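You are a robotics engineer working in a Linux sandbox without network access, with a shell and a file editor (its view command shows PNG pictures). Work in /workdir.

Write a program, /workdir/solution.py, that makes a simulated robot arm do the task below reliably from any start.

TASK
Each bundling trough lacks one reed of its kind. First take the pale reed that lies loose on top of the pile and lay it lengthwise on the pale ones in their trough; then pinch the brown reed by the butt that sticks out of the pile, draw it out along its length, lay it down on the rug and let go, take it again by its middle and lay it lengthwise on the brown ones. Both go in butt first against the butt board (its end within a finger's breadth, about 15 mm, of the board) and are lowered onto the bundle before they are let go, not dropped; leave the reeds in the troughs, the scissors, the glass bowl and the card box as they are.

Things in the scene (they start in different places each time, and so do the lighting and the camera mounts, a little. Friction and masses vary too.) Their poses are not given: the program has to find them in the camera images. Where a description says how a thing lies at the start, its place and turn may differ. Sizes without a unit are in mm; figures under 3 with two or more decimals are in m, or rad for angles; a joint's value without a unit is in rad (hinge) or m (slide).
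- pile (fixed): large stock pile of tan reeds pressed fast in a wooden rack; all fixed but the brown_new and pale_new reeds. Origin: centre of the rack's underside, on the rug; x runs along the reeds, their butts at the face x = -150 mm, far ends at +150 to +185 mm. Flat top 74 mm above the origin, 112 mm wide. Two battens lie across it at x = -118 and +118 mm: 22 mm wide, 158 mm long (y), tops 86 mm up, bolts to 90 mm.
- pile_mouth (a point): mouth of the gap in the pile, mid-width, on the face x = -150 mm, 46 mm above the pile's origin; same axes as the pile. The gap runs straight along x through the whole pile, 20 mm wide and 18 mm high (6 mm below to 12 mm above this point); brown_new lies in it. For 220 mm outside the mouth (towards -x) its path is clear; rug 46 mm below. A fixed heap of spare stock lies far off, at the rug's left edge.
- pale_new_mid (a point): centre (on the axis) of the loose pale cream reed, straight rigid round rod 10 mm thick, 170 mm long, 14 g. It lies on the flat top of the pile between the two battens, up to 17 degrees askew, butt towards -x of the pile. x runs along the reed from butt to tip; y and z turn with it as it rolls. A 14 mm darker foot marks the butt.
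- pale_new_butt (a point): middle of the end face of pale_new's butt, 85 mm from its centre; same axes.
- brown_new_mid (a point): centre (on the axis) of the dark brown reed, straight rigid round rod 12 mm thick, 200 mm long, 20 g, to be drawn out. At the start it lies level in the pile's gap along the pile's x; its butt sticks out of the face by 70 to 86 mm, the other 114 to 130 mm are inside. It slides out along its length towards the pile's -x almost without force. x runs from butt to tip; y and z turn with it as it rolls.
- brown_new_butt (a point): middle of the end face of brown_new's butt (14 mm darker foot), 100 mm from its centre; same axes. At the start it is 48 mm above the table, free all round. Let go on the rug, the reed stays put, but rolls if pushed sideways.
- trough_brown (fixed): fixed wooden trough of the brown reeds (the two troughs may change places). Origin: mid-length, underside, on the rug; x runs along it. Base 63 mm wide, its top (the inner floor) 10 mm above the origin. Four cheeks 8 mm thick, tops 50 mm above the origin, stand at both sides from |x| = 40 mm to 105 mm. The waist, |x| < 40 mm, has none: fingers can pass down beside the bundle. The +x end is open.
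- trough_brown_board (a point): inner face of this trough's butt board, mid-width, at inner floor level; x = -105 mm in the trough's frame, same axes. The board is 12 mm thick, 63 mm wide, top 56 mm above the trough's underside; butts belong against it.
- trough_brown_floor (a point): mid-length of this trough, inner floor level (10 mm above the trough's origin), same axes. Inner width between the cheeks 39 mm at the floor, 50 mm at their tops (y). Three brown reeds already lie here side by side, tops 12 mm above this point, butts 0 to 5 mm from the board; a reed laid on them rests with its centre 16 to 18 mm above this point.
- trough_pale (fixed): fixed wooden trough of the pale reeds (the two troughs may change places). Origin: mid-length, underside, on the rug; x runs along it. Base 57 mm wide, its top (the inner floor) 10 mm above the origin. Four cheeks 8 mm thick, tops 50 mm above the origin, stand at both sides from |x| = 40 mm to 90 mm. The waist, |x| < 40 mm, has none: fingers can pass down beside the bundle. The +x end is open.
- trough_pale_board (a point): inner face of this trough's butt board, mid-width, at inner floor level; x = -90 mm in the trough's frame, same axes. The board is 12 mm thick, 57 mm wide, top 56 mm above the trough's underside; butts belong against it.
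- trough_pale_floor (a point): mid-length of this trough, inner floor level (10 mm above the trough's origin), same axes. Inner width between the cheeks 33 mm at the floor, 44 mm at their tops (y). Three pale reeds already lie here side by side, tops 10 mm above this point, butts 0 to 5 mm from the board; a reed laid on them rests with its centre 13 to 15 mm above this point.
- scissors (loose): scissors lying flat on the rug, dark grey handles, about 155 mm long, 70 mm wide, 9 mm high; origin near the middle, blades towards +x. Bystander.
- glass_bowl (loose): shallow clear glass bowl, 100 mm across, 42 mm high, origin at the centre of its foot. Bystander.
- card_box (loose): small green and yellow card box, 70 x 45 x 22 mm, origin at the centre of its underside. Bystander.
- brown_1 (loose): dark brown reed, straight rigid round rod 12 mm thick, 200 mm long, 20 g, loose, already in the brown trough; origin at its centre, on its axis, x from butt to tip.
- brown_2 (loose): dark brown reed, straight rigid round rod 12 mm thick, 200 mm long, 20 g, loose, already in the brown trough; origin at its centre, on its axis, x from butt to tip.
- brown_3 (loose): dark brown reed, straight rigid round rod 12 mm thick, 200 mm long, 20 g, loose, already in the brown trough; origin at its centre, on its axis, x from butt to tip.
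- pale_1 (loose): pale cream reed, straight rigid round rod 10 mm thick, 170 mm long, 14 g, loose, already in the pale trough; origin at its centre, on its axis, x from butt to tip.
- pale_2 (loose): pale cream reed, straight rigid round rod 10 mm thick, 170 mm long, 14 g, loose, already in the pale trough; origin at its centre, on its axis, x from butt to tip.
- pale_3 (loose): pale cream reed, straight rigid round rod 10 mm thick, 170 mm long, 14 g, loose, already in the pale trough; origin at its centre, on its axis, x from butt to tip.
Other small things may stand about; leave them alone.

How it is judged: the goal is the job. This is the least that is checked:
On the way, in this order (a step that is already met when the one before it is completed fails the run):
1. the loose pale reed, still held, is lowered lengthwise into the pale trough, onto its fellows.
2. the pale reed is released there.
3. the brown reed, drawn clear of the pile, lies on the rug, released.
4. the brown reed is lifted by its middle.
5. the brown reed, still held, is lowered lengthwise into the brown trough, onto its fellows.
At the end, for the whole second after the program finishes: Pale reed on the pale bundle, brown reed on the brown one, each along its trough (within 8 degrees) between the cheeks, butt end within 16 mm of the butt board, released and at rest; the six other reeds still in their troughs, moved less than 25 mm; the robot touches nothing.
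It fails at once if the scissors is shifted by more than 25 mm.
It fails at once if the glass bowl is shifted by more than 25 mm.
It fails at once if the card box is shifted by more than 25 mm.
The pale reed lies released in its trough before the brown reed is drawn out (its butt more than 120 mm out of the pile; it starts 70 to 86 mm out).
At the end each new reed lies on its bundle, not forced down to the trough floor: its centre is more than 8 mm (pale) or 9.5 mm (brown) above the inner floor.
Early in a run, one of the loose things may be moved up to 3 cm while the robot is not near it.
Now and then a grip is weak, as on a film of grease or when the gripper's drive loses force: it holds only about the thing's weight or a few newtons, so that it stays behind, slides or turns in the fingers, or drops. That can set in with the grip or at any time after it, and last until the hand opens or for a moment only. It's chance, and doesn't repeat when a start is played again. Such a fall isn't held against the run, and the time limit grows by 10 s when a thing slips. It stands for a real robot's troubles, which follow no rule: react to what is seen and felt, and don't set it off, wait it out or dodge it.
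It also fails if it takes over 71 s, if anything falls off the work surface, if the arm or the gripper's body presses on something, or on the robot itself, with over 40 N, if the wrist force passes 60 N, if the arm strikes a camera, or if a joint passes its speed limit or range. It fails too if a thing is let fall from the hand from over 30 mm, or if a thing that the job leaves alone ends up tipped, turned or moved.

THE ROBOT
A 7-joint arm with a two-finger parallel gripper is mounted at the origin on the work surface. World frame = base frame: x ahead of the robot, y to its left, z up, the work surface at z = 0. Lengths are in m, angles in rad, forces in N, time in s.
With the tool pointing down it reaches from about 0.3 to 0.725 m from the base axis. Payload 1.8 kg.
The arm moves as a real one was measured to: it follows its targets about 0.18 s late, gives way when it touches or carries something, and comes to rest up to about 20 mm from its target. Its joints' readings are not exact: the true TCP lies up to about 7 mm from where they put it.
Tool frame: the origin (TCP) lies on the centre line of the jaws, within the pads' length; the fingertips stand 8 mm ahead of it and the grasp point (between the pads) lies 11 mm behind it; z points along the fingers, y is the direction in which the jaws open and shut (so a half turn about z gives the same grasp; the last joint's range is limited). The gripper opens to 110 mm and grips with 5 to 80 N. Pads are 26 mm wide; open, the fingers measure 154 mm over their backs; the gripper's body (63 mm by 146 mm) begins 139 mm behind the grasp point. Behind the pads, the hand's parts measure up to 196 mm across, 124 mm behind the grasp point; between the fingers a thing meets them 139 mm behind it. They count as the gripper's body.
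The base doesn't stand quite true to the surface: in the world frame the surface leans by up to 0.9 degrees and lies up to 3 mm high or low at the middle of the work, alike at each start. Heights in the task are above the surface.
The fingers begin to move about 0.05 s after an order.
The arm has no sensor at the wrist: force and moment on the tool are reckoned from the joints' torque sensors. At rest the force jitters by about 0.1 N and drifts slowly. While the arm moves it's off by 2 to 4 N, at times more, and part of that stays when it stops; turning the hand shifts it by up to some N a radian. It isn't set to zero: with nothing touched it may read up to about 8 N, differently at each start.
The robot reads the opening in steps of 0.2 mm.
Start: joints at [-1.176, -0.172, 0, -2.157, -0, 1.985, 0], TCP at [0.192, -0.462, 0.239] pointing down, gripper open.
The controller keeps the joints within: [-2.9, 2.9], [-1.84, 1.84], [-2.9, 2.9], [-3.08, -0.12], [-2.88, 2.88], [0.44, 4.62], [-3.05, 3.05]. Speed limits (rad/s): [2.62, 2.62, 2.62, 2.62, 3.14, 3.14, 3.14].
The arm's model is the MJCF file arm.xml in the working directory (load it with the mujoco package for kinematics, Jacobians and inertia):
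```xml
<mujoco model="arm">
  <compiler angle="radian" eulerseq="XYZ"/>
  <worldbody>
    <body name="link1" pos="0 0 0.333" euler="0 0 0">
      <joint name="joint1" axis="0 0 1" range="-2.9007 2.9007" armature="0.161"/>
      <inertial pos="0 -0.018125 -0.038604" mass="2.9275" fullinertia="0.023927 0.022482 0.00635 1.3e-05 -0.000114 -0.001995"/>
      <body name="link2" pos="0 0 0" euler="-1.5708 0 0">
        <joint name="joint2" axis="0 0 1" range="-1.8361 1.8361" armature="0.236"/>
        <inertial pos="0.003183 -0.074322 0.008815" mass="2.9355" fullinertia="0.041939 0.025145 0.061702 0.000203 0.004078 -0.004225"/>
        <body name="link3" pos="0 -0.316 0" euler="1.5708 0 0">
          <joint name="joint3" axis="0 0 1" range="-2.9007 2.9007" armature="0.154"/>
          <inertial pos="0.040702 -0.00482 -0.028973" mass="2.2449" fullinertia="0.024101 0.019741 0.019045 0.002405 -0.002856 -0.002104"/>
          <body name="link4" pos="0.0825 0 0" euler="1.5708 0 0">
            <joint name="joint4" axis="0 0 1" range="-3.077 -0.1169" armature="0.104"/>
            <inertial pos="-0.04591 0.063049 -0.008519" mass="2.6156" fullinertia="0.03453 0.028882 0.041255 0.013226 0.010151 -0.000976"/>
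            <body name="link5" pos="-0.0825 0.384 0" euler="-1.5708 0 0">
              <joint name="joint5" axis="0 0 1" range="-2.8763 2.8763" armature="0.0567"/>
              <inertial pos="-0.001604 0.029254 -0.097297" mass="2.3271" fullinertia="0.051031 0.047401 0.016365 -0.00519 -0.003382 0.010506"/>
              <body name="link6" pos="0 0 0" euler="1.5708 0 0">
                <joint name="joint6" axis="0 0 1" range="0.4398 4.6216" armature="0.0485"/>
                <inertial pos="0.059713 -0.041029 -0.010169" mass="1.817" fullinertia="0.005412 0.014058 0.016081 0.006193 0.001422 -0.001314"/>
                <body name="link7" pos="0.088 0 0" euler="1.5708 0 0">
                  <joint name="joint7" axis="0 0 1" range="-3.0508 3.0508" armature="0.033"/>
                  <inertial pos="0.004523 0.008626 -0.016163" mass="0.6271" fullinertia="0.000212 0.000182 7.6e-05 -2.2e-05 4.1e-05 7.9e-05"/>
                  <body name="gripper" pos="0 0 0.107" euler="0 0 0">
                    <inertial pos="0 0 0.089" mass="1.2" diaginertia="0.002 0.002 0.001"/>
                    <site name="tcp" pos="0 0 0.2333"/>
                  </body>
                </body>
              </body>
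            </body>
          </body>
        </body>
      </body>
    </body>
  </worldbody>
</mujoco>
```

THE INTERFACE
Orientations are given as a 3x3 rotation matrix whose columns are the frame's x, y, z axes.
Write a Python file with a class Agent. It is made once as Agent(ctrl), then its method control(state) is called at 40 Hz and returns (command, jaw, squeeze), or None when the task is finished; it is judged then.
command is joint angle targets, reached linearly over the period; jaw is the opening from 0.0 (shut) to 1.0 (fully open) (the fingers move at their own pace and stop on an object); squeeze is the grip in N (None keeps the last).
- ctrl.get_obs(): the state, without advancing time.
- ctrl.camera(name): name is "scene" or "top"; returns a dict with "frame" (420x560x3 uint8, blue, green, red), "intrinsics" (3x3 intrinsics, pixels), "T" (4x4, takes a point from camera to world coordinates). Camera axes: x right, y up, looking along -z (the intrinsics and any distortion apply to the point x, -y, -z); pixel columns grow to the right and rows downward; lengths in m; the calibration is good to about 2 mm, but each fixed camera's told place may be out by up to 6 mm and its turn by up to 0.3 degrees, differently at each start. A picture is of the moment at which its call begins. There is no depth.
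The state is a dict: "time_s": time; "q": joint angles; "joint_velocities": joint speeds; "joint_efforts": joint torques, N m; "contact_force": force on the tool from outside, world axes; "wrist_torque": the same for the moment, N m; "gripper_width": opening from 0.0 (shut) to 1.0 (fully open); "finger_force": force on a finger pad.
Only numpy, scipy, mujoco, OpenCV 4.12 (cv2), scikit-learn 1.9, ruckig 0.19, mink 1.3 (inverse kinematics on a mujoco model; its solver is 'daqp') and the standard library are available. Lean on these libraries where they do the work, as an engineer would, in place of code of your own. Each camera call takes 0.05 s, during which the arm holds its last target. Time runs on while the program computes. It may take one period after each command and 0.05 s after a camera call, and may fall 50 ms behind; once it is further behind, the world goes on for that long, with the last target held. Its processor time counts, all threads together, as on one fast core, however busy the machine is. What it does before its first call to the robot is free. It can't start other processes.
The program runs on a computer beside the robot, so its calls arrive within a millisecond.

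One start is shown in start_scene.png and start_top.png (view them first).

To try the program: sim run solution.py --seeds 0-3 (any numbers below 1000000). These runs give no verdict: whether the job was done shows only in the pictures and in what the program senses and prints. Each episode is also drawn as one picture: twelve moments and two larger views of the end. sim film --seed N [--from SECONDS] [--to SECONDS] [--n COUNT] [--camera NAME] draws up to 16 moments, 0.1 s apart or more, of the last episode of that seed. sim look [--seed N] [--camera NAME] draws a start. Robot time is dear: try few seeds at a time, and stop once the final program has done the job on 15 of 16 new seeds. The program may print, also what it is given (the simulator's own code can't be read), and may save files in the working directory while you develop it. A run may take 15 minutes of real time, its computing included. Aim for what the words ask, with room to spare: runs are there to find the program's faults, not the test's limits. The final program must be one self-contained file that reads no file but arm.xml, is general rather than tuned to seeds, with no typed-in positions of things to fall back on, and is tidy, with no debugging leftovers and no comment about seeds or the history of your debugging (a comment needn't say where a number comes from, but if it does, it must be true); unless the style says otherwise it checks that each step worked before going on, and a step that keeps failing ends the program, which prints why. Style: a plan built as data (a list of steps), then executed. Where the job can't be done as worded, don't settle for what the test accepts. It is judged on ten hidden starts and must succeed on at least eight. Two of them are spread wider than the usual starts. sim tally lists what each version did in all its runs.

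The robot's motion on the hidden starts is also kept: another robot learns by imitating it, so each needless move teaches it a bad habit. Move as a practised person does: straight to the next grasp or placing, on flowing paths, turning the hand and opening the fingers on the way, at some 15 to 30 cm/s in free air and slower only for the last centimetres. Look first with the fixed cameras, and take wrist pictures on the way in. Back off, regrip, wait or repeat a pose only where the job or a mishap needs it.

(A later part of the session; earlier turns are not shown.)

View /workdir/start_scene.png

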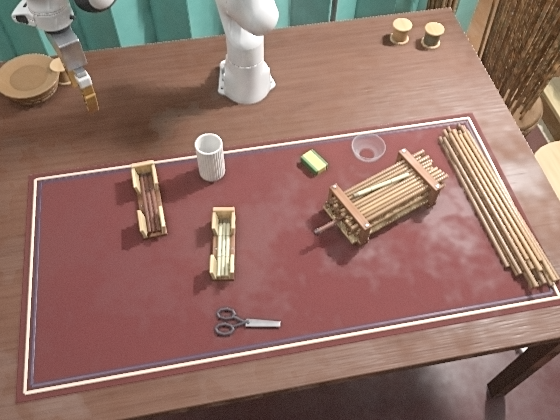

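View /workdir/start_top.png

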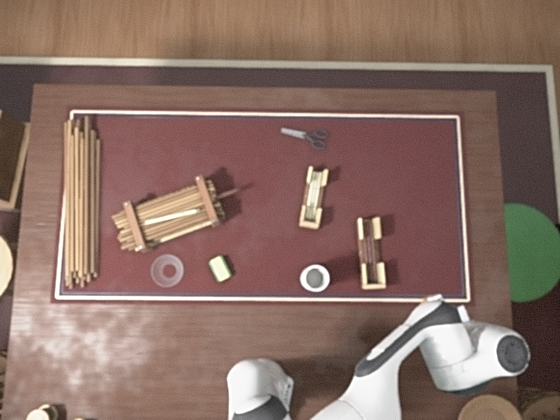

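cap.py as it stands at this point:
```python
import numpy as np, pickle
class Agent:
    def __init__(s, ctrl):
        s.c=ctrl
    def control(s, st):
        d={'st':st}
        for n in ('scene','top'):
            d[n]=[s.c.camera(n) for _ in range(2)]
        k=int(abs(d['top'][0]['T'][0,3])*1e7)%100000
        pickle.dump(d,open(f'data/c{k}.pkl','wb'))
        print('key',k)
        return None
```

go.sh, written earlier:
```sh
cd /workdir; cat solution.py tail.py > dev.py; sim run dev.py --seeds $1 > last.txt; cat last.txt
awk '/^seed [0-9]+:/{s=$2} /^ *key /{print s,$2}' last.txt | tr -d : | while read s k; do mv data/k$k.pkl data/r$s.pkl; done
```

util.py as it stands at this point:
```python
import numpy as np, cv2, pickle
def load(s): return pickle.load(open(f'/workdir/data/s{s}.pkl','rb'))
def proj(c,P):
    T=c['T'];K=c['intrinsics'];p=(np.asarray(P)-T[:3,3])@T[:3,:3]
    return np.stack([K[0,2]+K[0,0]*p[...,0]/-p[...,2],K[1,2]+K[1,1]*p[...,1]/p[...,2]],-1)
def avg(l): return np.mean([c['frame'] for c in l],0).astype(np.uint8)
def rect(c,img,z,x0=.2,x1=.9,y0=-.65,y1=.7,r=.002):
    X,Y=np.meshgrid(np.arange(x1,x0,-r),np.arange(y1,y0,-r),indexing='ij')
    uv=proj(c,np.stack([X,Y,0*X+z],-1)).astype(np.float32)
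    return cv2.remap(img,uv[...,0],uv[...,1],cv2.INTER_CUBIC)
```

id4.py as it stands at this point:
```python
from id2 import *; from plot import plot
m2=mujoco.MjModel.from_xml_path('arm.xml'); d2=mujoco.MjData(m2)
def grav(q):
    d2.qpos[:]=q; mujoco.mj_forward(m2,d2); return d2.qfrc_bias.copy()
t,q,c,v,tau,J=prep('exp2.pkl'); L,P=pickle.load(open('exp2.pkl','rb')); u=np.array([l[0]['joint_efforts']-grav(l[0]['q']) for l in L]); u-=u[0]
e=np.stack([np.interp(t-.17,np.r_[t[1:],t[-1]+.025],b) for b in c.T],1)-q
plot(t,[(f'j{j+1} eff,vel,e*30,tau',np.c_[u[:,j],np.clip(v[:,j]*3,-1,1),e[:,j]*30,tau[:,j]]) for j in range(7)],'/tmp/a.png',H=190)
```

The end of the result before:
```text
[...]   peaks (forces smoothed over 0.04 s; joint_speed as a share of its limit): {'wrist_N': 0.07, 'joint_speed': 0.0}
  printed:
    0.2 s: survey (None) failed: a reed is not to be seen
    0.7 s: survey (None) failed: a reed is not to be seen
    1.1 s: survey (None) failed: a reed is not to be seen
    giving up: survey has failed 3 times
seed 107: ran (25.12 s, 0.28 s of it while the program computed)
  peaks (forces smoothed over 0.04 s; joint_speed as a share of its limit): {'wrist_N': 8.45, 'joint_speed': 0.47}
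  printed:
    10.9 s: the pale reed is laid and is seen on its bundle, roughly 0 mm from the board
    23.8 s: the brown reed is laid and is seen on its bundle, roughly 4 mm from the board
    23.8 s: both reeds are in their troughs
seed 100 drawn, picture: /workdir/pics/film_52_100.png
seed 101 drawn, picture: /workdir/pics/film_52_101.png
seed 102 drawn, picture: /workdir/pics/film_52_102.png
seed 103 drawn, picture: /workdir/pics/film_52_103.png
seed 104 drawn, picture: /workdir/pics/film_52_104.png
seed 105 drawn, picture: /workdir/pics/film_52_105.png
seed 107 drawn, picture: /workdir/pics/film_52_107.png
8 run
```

```bash
cd /workdir; cat > capgo.sh <<'E'
cd /workdir; sim run cap.py --seeds $1 | grep -E "^seed|key" | paste - - | awk '{print $2,$NF}' | tr -d : | while read s k; do mv data/c$k.pkl data/s$s.pkl; done
E
sh capgo.sh 106; cat > off2.py <<'E'
import pickle,sys
exec(open('/tmp/with_notes.py').read()+open('tail.py').read())
s=sys.argv[1]; D=pickle.load(open(f'data/s{s}.pkl','rb'))
class C:
    k=0
    def camera(self,n): self.k+=1; return D[n][self.k%2]
    def get_obs(self): return D['st']
a=Agent(C()); a.arm=Arm(a.model,D['st'])
try: next(a.survey(None))
except StepFailed as e: print(e)
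from util import rect,avg
cv2.imwrite('/tmp/a.png',np.vstack([rect(D[n][0],avg(D[n]),.05,x0=.25,x1=.85,r=.001) for n in('top','scene')]))
E
python off2.py 106
```

View /tmp/a.png

```text
0.00 pile [ 574.9  274.5    0.  1335.2    0. ] [-13.    1.3   0.  -56.7   0. ] 0.88 0.84
0.00 pale [ 603.8 -273.5    0.    79.1    0. ] [-2.2  1.   0.   5.   0. ] 0.91 0.88
0.00 brown [ 460.4 -372.1    0.  -178.2    0. ] [-3.5  0.8  0.   2.   0. ] 0.68 0.86
0.00 shade -0.42
0.00 reeds [-92.   0.  48.] -0.07 [np.float32(-0.09), np.float32(-0.11), np.float32(-0.07), np.float32(-0.09)] [-3.2 22.2 81. ] 0.9
a reed is not to be seen
```

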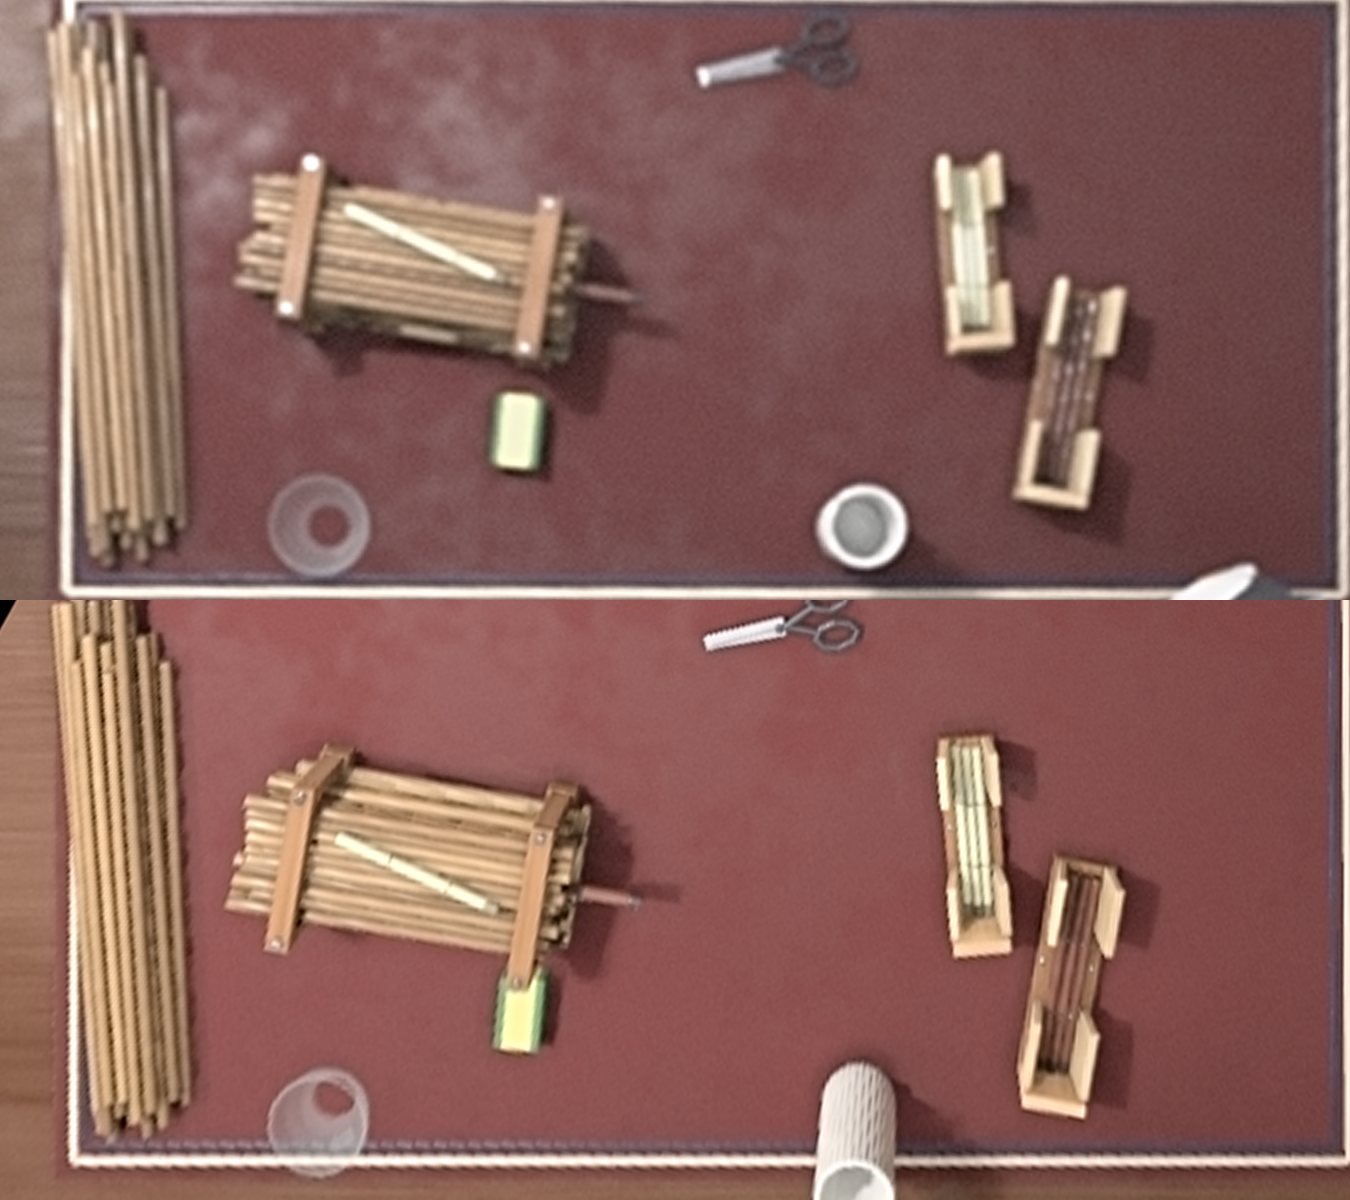

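```bash
cd /workdir; sh capgo.sh 200-229; cat > pf.py <<'E'
import pickle,sys,glob
exec(open('solution.py').read())
np.set_printoptions(precision=1,suppress=True,linewidth=220)
def fit2(view, pose, wb, ws, wt):
    image = view.patch(view.image, shifted(pose, z=RUG + BOLT_TOP), np.arange(-180, 181) / 1000, np.arange(-125, 126) / 1000)
    blue,green,red=cv2.split(image)
    def spots(f,full): return np.sqrt(np.clip((cv2.GaussianBlur(f,(0,0),2)-cv2.GaussianBlur(f,(0,0),6))/full,0,1))
    bolts=wb*spots(blue,40)+ws*spots((blue+20)/(red+20),.12)
    battens = np.clip(red - green, 0, 90) * np.clip((yellowness(image) - 0.05) / 0.08, 0, 1)
    battens = cv2.GaussianBlur(battens, (0, 0), 3) / 60*wt
    found = []
    for turn in np.radians(np.arange(-7, 7.1, 0.25)):
        score = 0
        for feature, ys in ((bolts, (-BOLT_Y, BOLT_Y)), (battens, (-0.045, -0.015, 0.015, 0.045))):
            points = np.array(list(product((-BATTEN_X, BATTEN_X), ys))) @ rotation(turn)[:2, :2].T * 1000 + [180, 125]
            score = score + np.mean([cv2.getRectSubPix(feature, (81, 61), tuple(p)) for p in points], 0)
        _, best, _, (col, row) = cv2.minMaxLoc(score)
        found.append((best, (col - 40) / 1000, (row - 30) / 1000, turn))
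    best, x, y, turn = max(found)
    rival=max(f[0] for f in found if abs(f[3]-turn)>.035)
    return shifted(pose, x, y) + [0, 0, 0, turn, 0], best-rival
R=[]
for fn in sorted(glob.glob('data/s*.pkl')):
    D=pickle.load(open(fn,'rb')); top,sc=View(D['top']),View(D['scene']); free=np.ones(GRID_SHAPE,np.float32)
    p=spot_fixture(top,'pile',free); free*=np.linalg.norm(GRID-p[:2],axis=-1)>.15; sh=[];Q=[]
    for n in KINDS:
        a,q=fit_trough(top,n,spot_fixture(top,n,free)); b,q2=fit_trough(sc,n,a); sh.append(b-a); Q+=[q,q2]; free*=np.linalg.norm(GRID-a[:2],axis=-1)>.06
    row=[]
    for w in((1,0,1),(0,1,1),(.5,.5,1)):
        a,m=fit2(top,p,*w); b,m2=fit2(sc,a,*w); d=b-a-np.mean(sh,0); row.append([d[0]*1e3,d[1]*1e3,(b-a)[3]*57.3,m*10,m2*10])
    R.append(row); print(fn[6:-4],*np.array(row),np.round(min(Q),2),(sh[0]-sh[1])[[0,1,3]]*[1e3,1e3,57])
print(np.mean(R,0),np.std(R,0),np.min(R,0),sep='\n')
E
python pf.py
```

```text
0 [3.4 2.  0.5 2.5 2.3] [3.3 3.  0.  2.7 3. ] [3.3 3.  0.  2.7 3. ] 0.86 [ 1.7 -0.3 -0.1]
1 [ 1.2 -0.5  0.   2.4  2.6] [ 0.3 -0.6  0.   1.3  2.1] [ 0.2 -0.6  0.   2.   2.7] 0.84 [0.2 0.9 0.3]
10 [2.1 0.5 0.  2.1 2.5] [1.1 1.5 0.  1.9 2.3] [1.1 1.5 0.  2.  2.3] 0.81 [ 0.4 -0.4  0. ]
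106 [-10.1   0.4  -3.3   0.4   0.8] [3.2 1.1 0.  2.5 0.5] [-6.5 -2.4 -3.   2.2  0.2] 0.68 [1.4 0.3 0.2]
11 [ 4.5 -0.5 -0.5  1.7  2.8] [ 4.5 -0.5  0.   2.5  3.3] [ 4.5 -0.5 -0.5  2.1  3.2] 0.75 [-0.2  0.1  0.1]
12 [ 5.4 -2.1 -0.5  1.7  0.9] [ 4.3 -2.9  0.   2.8  1.4] [ 4.3 -2.9  0.   2.4  1.5] 0.85 [-0.6 -1.7  0. ]
13 [ 1.4 -5.5 -0.5  1.7  2.4] [ 3.2 -4.2 -0.5  2.1  1.8] [ 3.7 -3.3 -0.5  1.9  2.1] 0.84 [ 0.5 -0.9  0.2]
14 [-0.4 -1.9  0.   1.8  2.3] [ 1.3 -0.5  0.   2.4  2.4] [ 0.3 -0.7  0.   2.1  2.4] 0.8 [-0.3  1.   0. ]
15 [ 3.  -2.2  0.   1.   2.5] [ 2.5 -3.1 -0.5  2.5  2.3] [ 3.  -2.2 -0.5  2.2  2.5] 0.77 [-0.1  0.3  0.3]
2 [ 2.3 -3.2  0.   1.8  1.4] [ 3.3 -3.3  0.   2.1  2. ] [ 3.4 -2.4  0.   2.1  1.7] 0.84 [ 0.9 -2.4  0.2]
200 [21.1 -4.8  3.5  1.   0.3] [ 6.9 -2.6 -0.5  1.7  0.5] [ 6.9 -2.6 -0.8  1.7  0.1] 0.69 [-0.8  0.3  0. ]
201 [ 4.  -2.5 -0.5  1.4  1.7] [ 4.  -0.3  0.   2.2  2.9] [ 4.  -0.3 -0.3  1.8  2.3] 0.73 [-1.7  0.1 -0. ]
202 [ 7.2 -3.7  0.   2.7  0.5] [ 6.3 -4.1  0.   1.9  0.9] [ 7.2 -3.7  0.   2.3  0.7] 0.86 [ 1.3 -1.7 -0.1]
203 [ 5.1 -1.6  0.   1.8  2.2] [ 6.2 -1.3 -0.5  2.2  2.7] [ 7.1 -1.  -0.5  2.   2.5] 0.61 [2.4 0.  0.3]
204 [ 4.2 -4.2 -0.5  1.8  1.7] [ 4.8 -2.3 -0.3  1.6  2.8] [ 4.8 -2.3 -0.3  1.8  2.3] 0.75 [-0.5 -0.2  0.2]
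205 [5.5 1.5 0.  1.8 1.5] [6.6 0.7 0.  1.9 2. ] [6.6 0.6 0.  1.7 1.8] 0.62 [-0.5 -0.8  0.2]
206 [ 3.4 -1.1  0.   2.2  1.5] [ 5.4  0.9 -0.5  1.9  3. ] [ 4.4  0.9 -0.5  1.9  2.4] 0.62 [ 2.4 -1.3  0.2]
207 [ 3.5  3.2 -0.5  0.9  0.8] [ 4.1  0.3 -0.5  1.6  2.4] [ 4.1  0.3 -0.5  1.3  1.6] 0.79 [ 2.2 -0.2  0.1]
208 [ 6.   2.1 -0.3  2.4  1.5] [4.9 3.  0.  1.9 2.3] [6.  2.1 0.  2.1 1.9] 0.82 [ 1.1 -1.   0.4]
209 [0.3 5.3 0.  2.6 2.9] [1.1 4.2 0.  1.5 2.3] [0.3 5.3 0.  2.1 2.6] 0.85 [ 0.4 -0.4  0.2]
210 [-1.  -1.5  0.   2.1  1.8] [0.2 1.1 0.8 2.1 2.7] [ 0.8 -0.8  0.   2.   2.5] 0.76 [-0.3  0.8  0.2]
211 [6.4 0.  0.  1.9 1.6] [ 5.4  0.4 -0.5  2.3  2.7] [5.4 0.4 0.  2.  2.4] 0.85 [ 1.  -0.5 -0.1]
212 [ 7.3 -2.1 -1.   2.   0.6] [ 6.3 -1.1 -1.   1.9  1.7] [ 7.2 -0.1 -1.   2.   1.1] 0.53 [ 1.5 -0.7  0.3]
213 [ 7.1 -5.7 -1.   1.6  2.5] [ 6.2 -5.6 -1.   2.2  2.4] [ 6.2 -5.6 -1.   1.8  2.4] 0.58 [ 1.3 -1.1  0. ]
214 [ 3.3 -0.1  0.   2.6  1.5] [ 3.3 -0.1  0.   1.9  2.2] [ 3.3 -0.1  0.   2.2  1.8] 0.86 [ 1.  -1.2  0.1]
215 [ 4.7 -2.2 -0.5  2.3  0.4] [ 5.4 -1.   0.   2.3  0.9] [ 5.4 -1.  -0.5  2.3  0.6] 0.53 [ 0.6 -0.4  0.1]
216 [ 2.  -1.3  0.   1.8  2.7] [ 2.8 -0.1  0.   2.2  2.9] [ 3.  -1.1 -0.5  2.5  2.9] 0.69 [ 1.3 -1.1  0.3]
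217 [ 4.  -0.4 -0.5  2.1  2.3] [ 4.  -0.4 -0.5  1.3  1.9] [ 4.  -0.4 -0.5  1.7  2.3] 0.78 [ 1.2 -0.6  0.2]
218 [ 4.2 -1.2  0.   2.3  2.1] [ 4.1 -0.2  0.   2.2  2.6] [ 4.1 -0.2  0.   2.3  2.4] 0.6 [-1.6 -0.6  0.5]
219 [ 3.5  0.8 -0.5  1.8  1.8] [ 4.5  0.8 -0.5  2.2  2.8] [ 4.5  0.8 -0.5  2.1  2.4] 0.8 [ 2.4 -0.8  0.2]
220 [ 8.4  0.7 -0.5  2.5  1.2] [ 7.3  1.5 -0.5  1.9  2.1] [ 7.3  1.5 -0.5  2.2  1.7] 0.64 [ 1.9 -1.1  0. ]
221 [ 2.4 -1.3 -1.   1.4  3. ] [ 1.4 -1.1 -0.5  2.3  2.6] [ 1.1 -2.  -0.5  2.   2.7] 0.81 [ 0.5 -0.8  0.1]
222 [7.9 1.9 0.  2.  1.9] [7.9 1.9 0.  1.8 2.2] [7.9 1.9 0.  1.9 2.2] 0.75 [ 1.7 -0.9  0.2]
223 [ 7.5 -4.3 -1.   1.2  1.4] [ 5.9 -1.6 -1.   1.6  2.3] [ 6.9 -1.4 -1.   1.3  1.8] 0.87 [ 2.3 -1.5  0.2]
224 [ 4.9  1.8 -0.5  2.1  1.6] [ 2.   3.  -0.5  1.8  1.9] [4.  2.8 0.  1.9 1.7] 0.84 [-0.3 -1.1  0.2]
225 [ 4.1 -3.5 -1.   1.7  1. ] [ 3.2 -4.6 -0.8  2.   1.6] [ 4.2 -4.5 -0.8  1.9  1.4] 0.65 [-0.3  0.7  0.1]
226 [ 6.3  0.1 -0.5  2.   0.5] [ 6.  -0.8 -0.5  2.2  1.8] [ 6.3  0.1 -0.5  2.1  1.2] 0.81 [-2.2  1.2  0.3]
227 [ 4.7 -3.6  0.   1.9  1.8] [ 4.7 -3.6  0.   1.9  2.8] [ 5.7 -3.4  0.   2.3  2.1] 0.83 [ 2.3 -1.2 -0.2]
228 [0.9 2.4 0.  1.4 0.1] [ 0.2 -0.7  0.   1.5  0.5] [1.1 0.4 0.  1.6 0.3] 0.78 [ 0.  -0.3  0.1]
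229 [ 5.2  0.7 -0.5  2.   1.6] [ 5.2  0.7 -0.5  1.7  2.6] [ 5.2  0.7 -0.5  2.   2.2] 0.86 [ 1.2 -1.   0.1]
3 [ 3.4 -1.1  0.   2.2  1.5] [ 3.4 -1.1 -0.5  1.5  2.1] [ 3.4 -1.1 -0.5  2.1  2. ] 0.77 [-0.1  1.5  0.1]
4 [0.9 4.3 0.5 2.1 1.9] [-0.1  3.3  0.   1.6  2.1] [0.9 4.3 0.5 1.9 1.7] 0.85 [-1.2 -2.3  0.4]
5 [ 2.  -0.2 -0.8  1.5  0.2] [-0.  -0.6  0.   2.3  1.6] [ 1.  -0.4 -0.5  2.3  0.9] 0.81 [-0.1  0.2  0.3]
6 [ 5.  -3.7 -1.   0.5  1.9] [ 4.8 -1.6 -0.8  0.8  3.4] [ 5.7 -1.9 -1.   0.7  2.9] 0.71 [ 1.4 -1.7  0.3]
7 [6.2 1.7 0.  1.9 1.6] [ 6.2  2.7 -0.5  2.5  2. ] [ 6.2  2.7 -0.5  2.3  1.9] 0.78 [-1.4 -0.1  0.2]
8 [ 3.5 -3.2 -0.5  1.3  2.4] [ 3.5 -3.2  0.   2.5  3.1] [ 3.5 -3.2  0.   2.1  2.7] 0.8 [-0.6  0.7  0.2]
9 [ 1.8 -1.2  0.   1.9  1.3] [ 0.9 -1.4  0.   1.5  2. ] [ 0.9 -1.4  0.   1.8  1.5] 0.84 [ 0.2 -1.1 -0.1]
[[ 4.  -0.9 -0.3  1.8  1.6]
 [ 3.9 -0.5 -0.3  2.   2.2]
 [ 3.9 -0.5 -0.4  2.   1.9]]
[[3.9 2.5 0.8 0.5 0.7]
 [2.1 2.2 0.3 0.4 0.7]
 [2.7 2.2 0.5 0.3 0.7]]
[[-10.1  -5.7  -3.3   0.4   0.1]
 [ -0.1  -5.6  -1.    0.8   0.5]
 [ -6.5  -5.6  -3.    0.7   0.1]]
```

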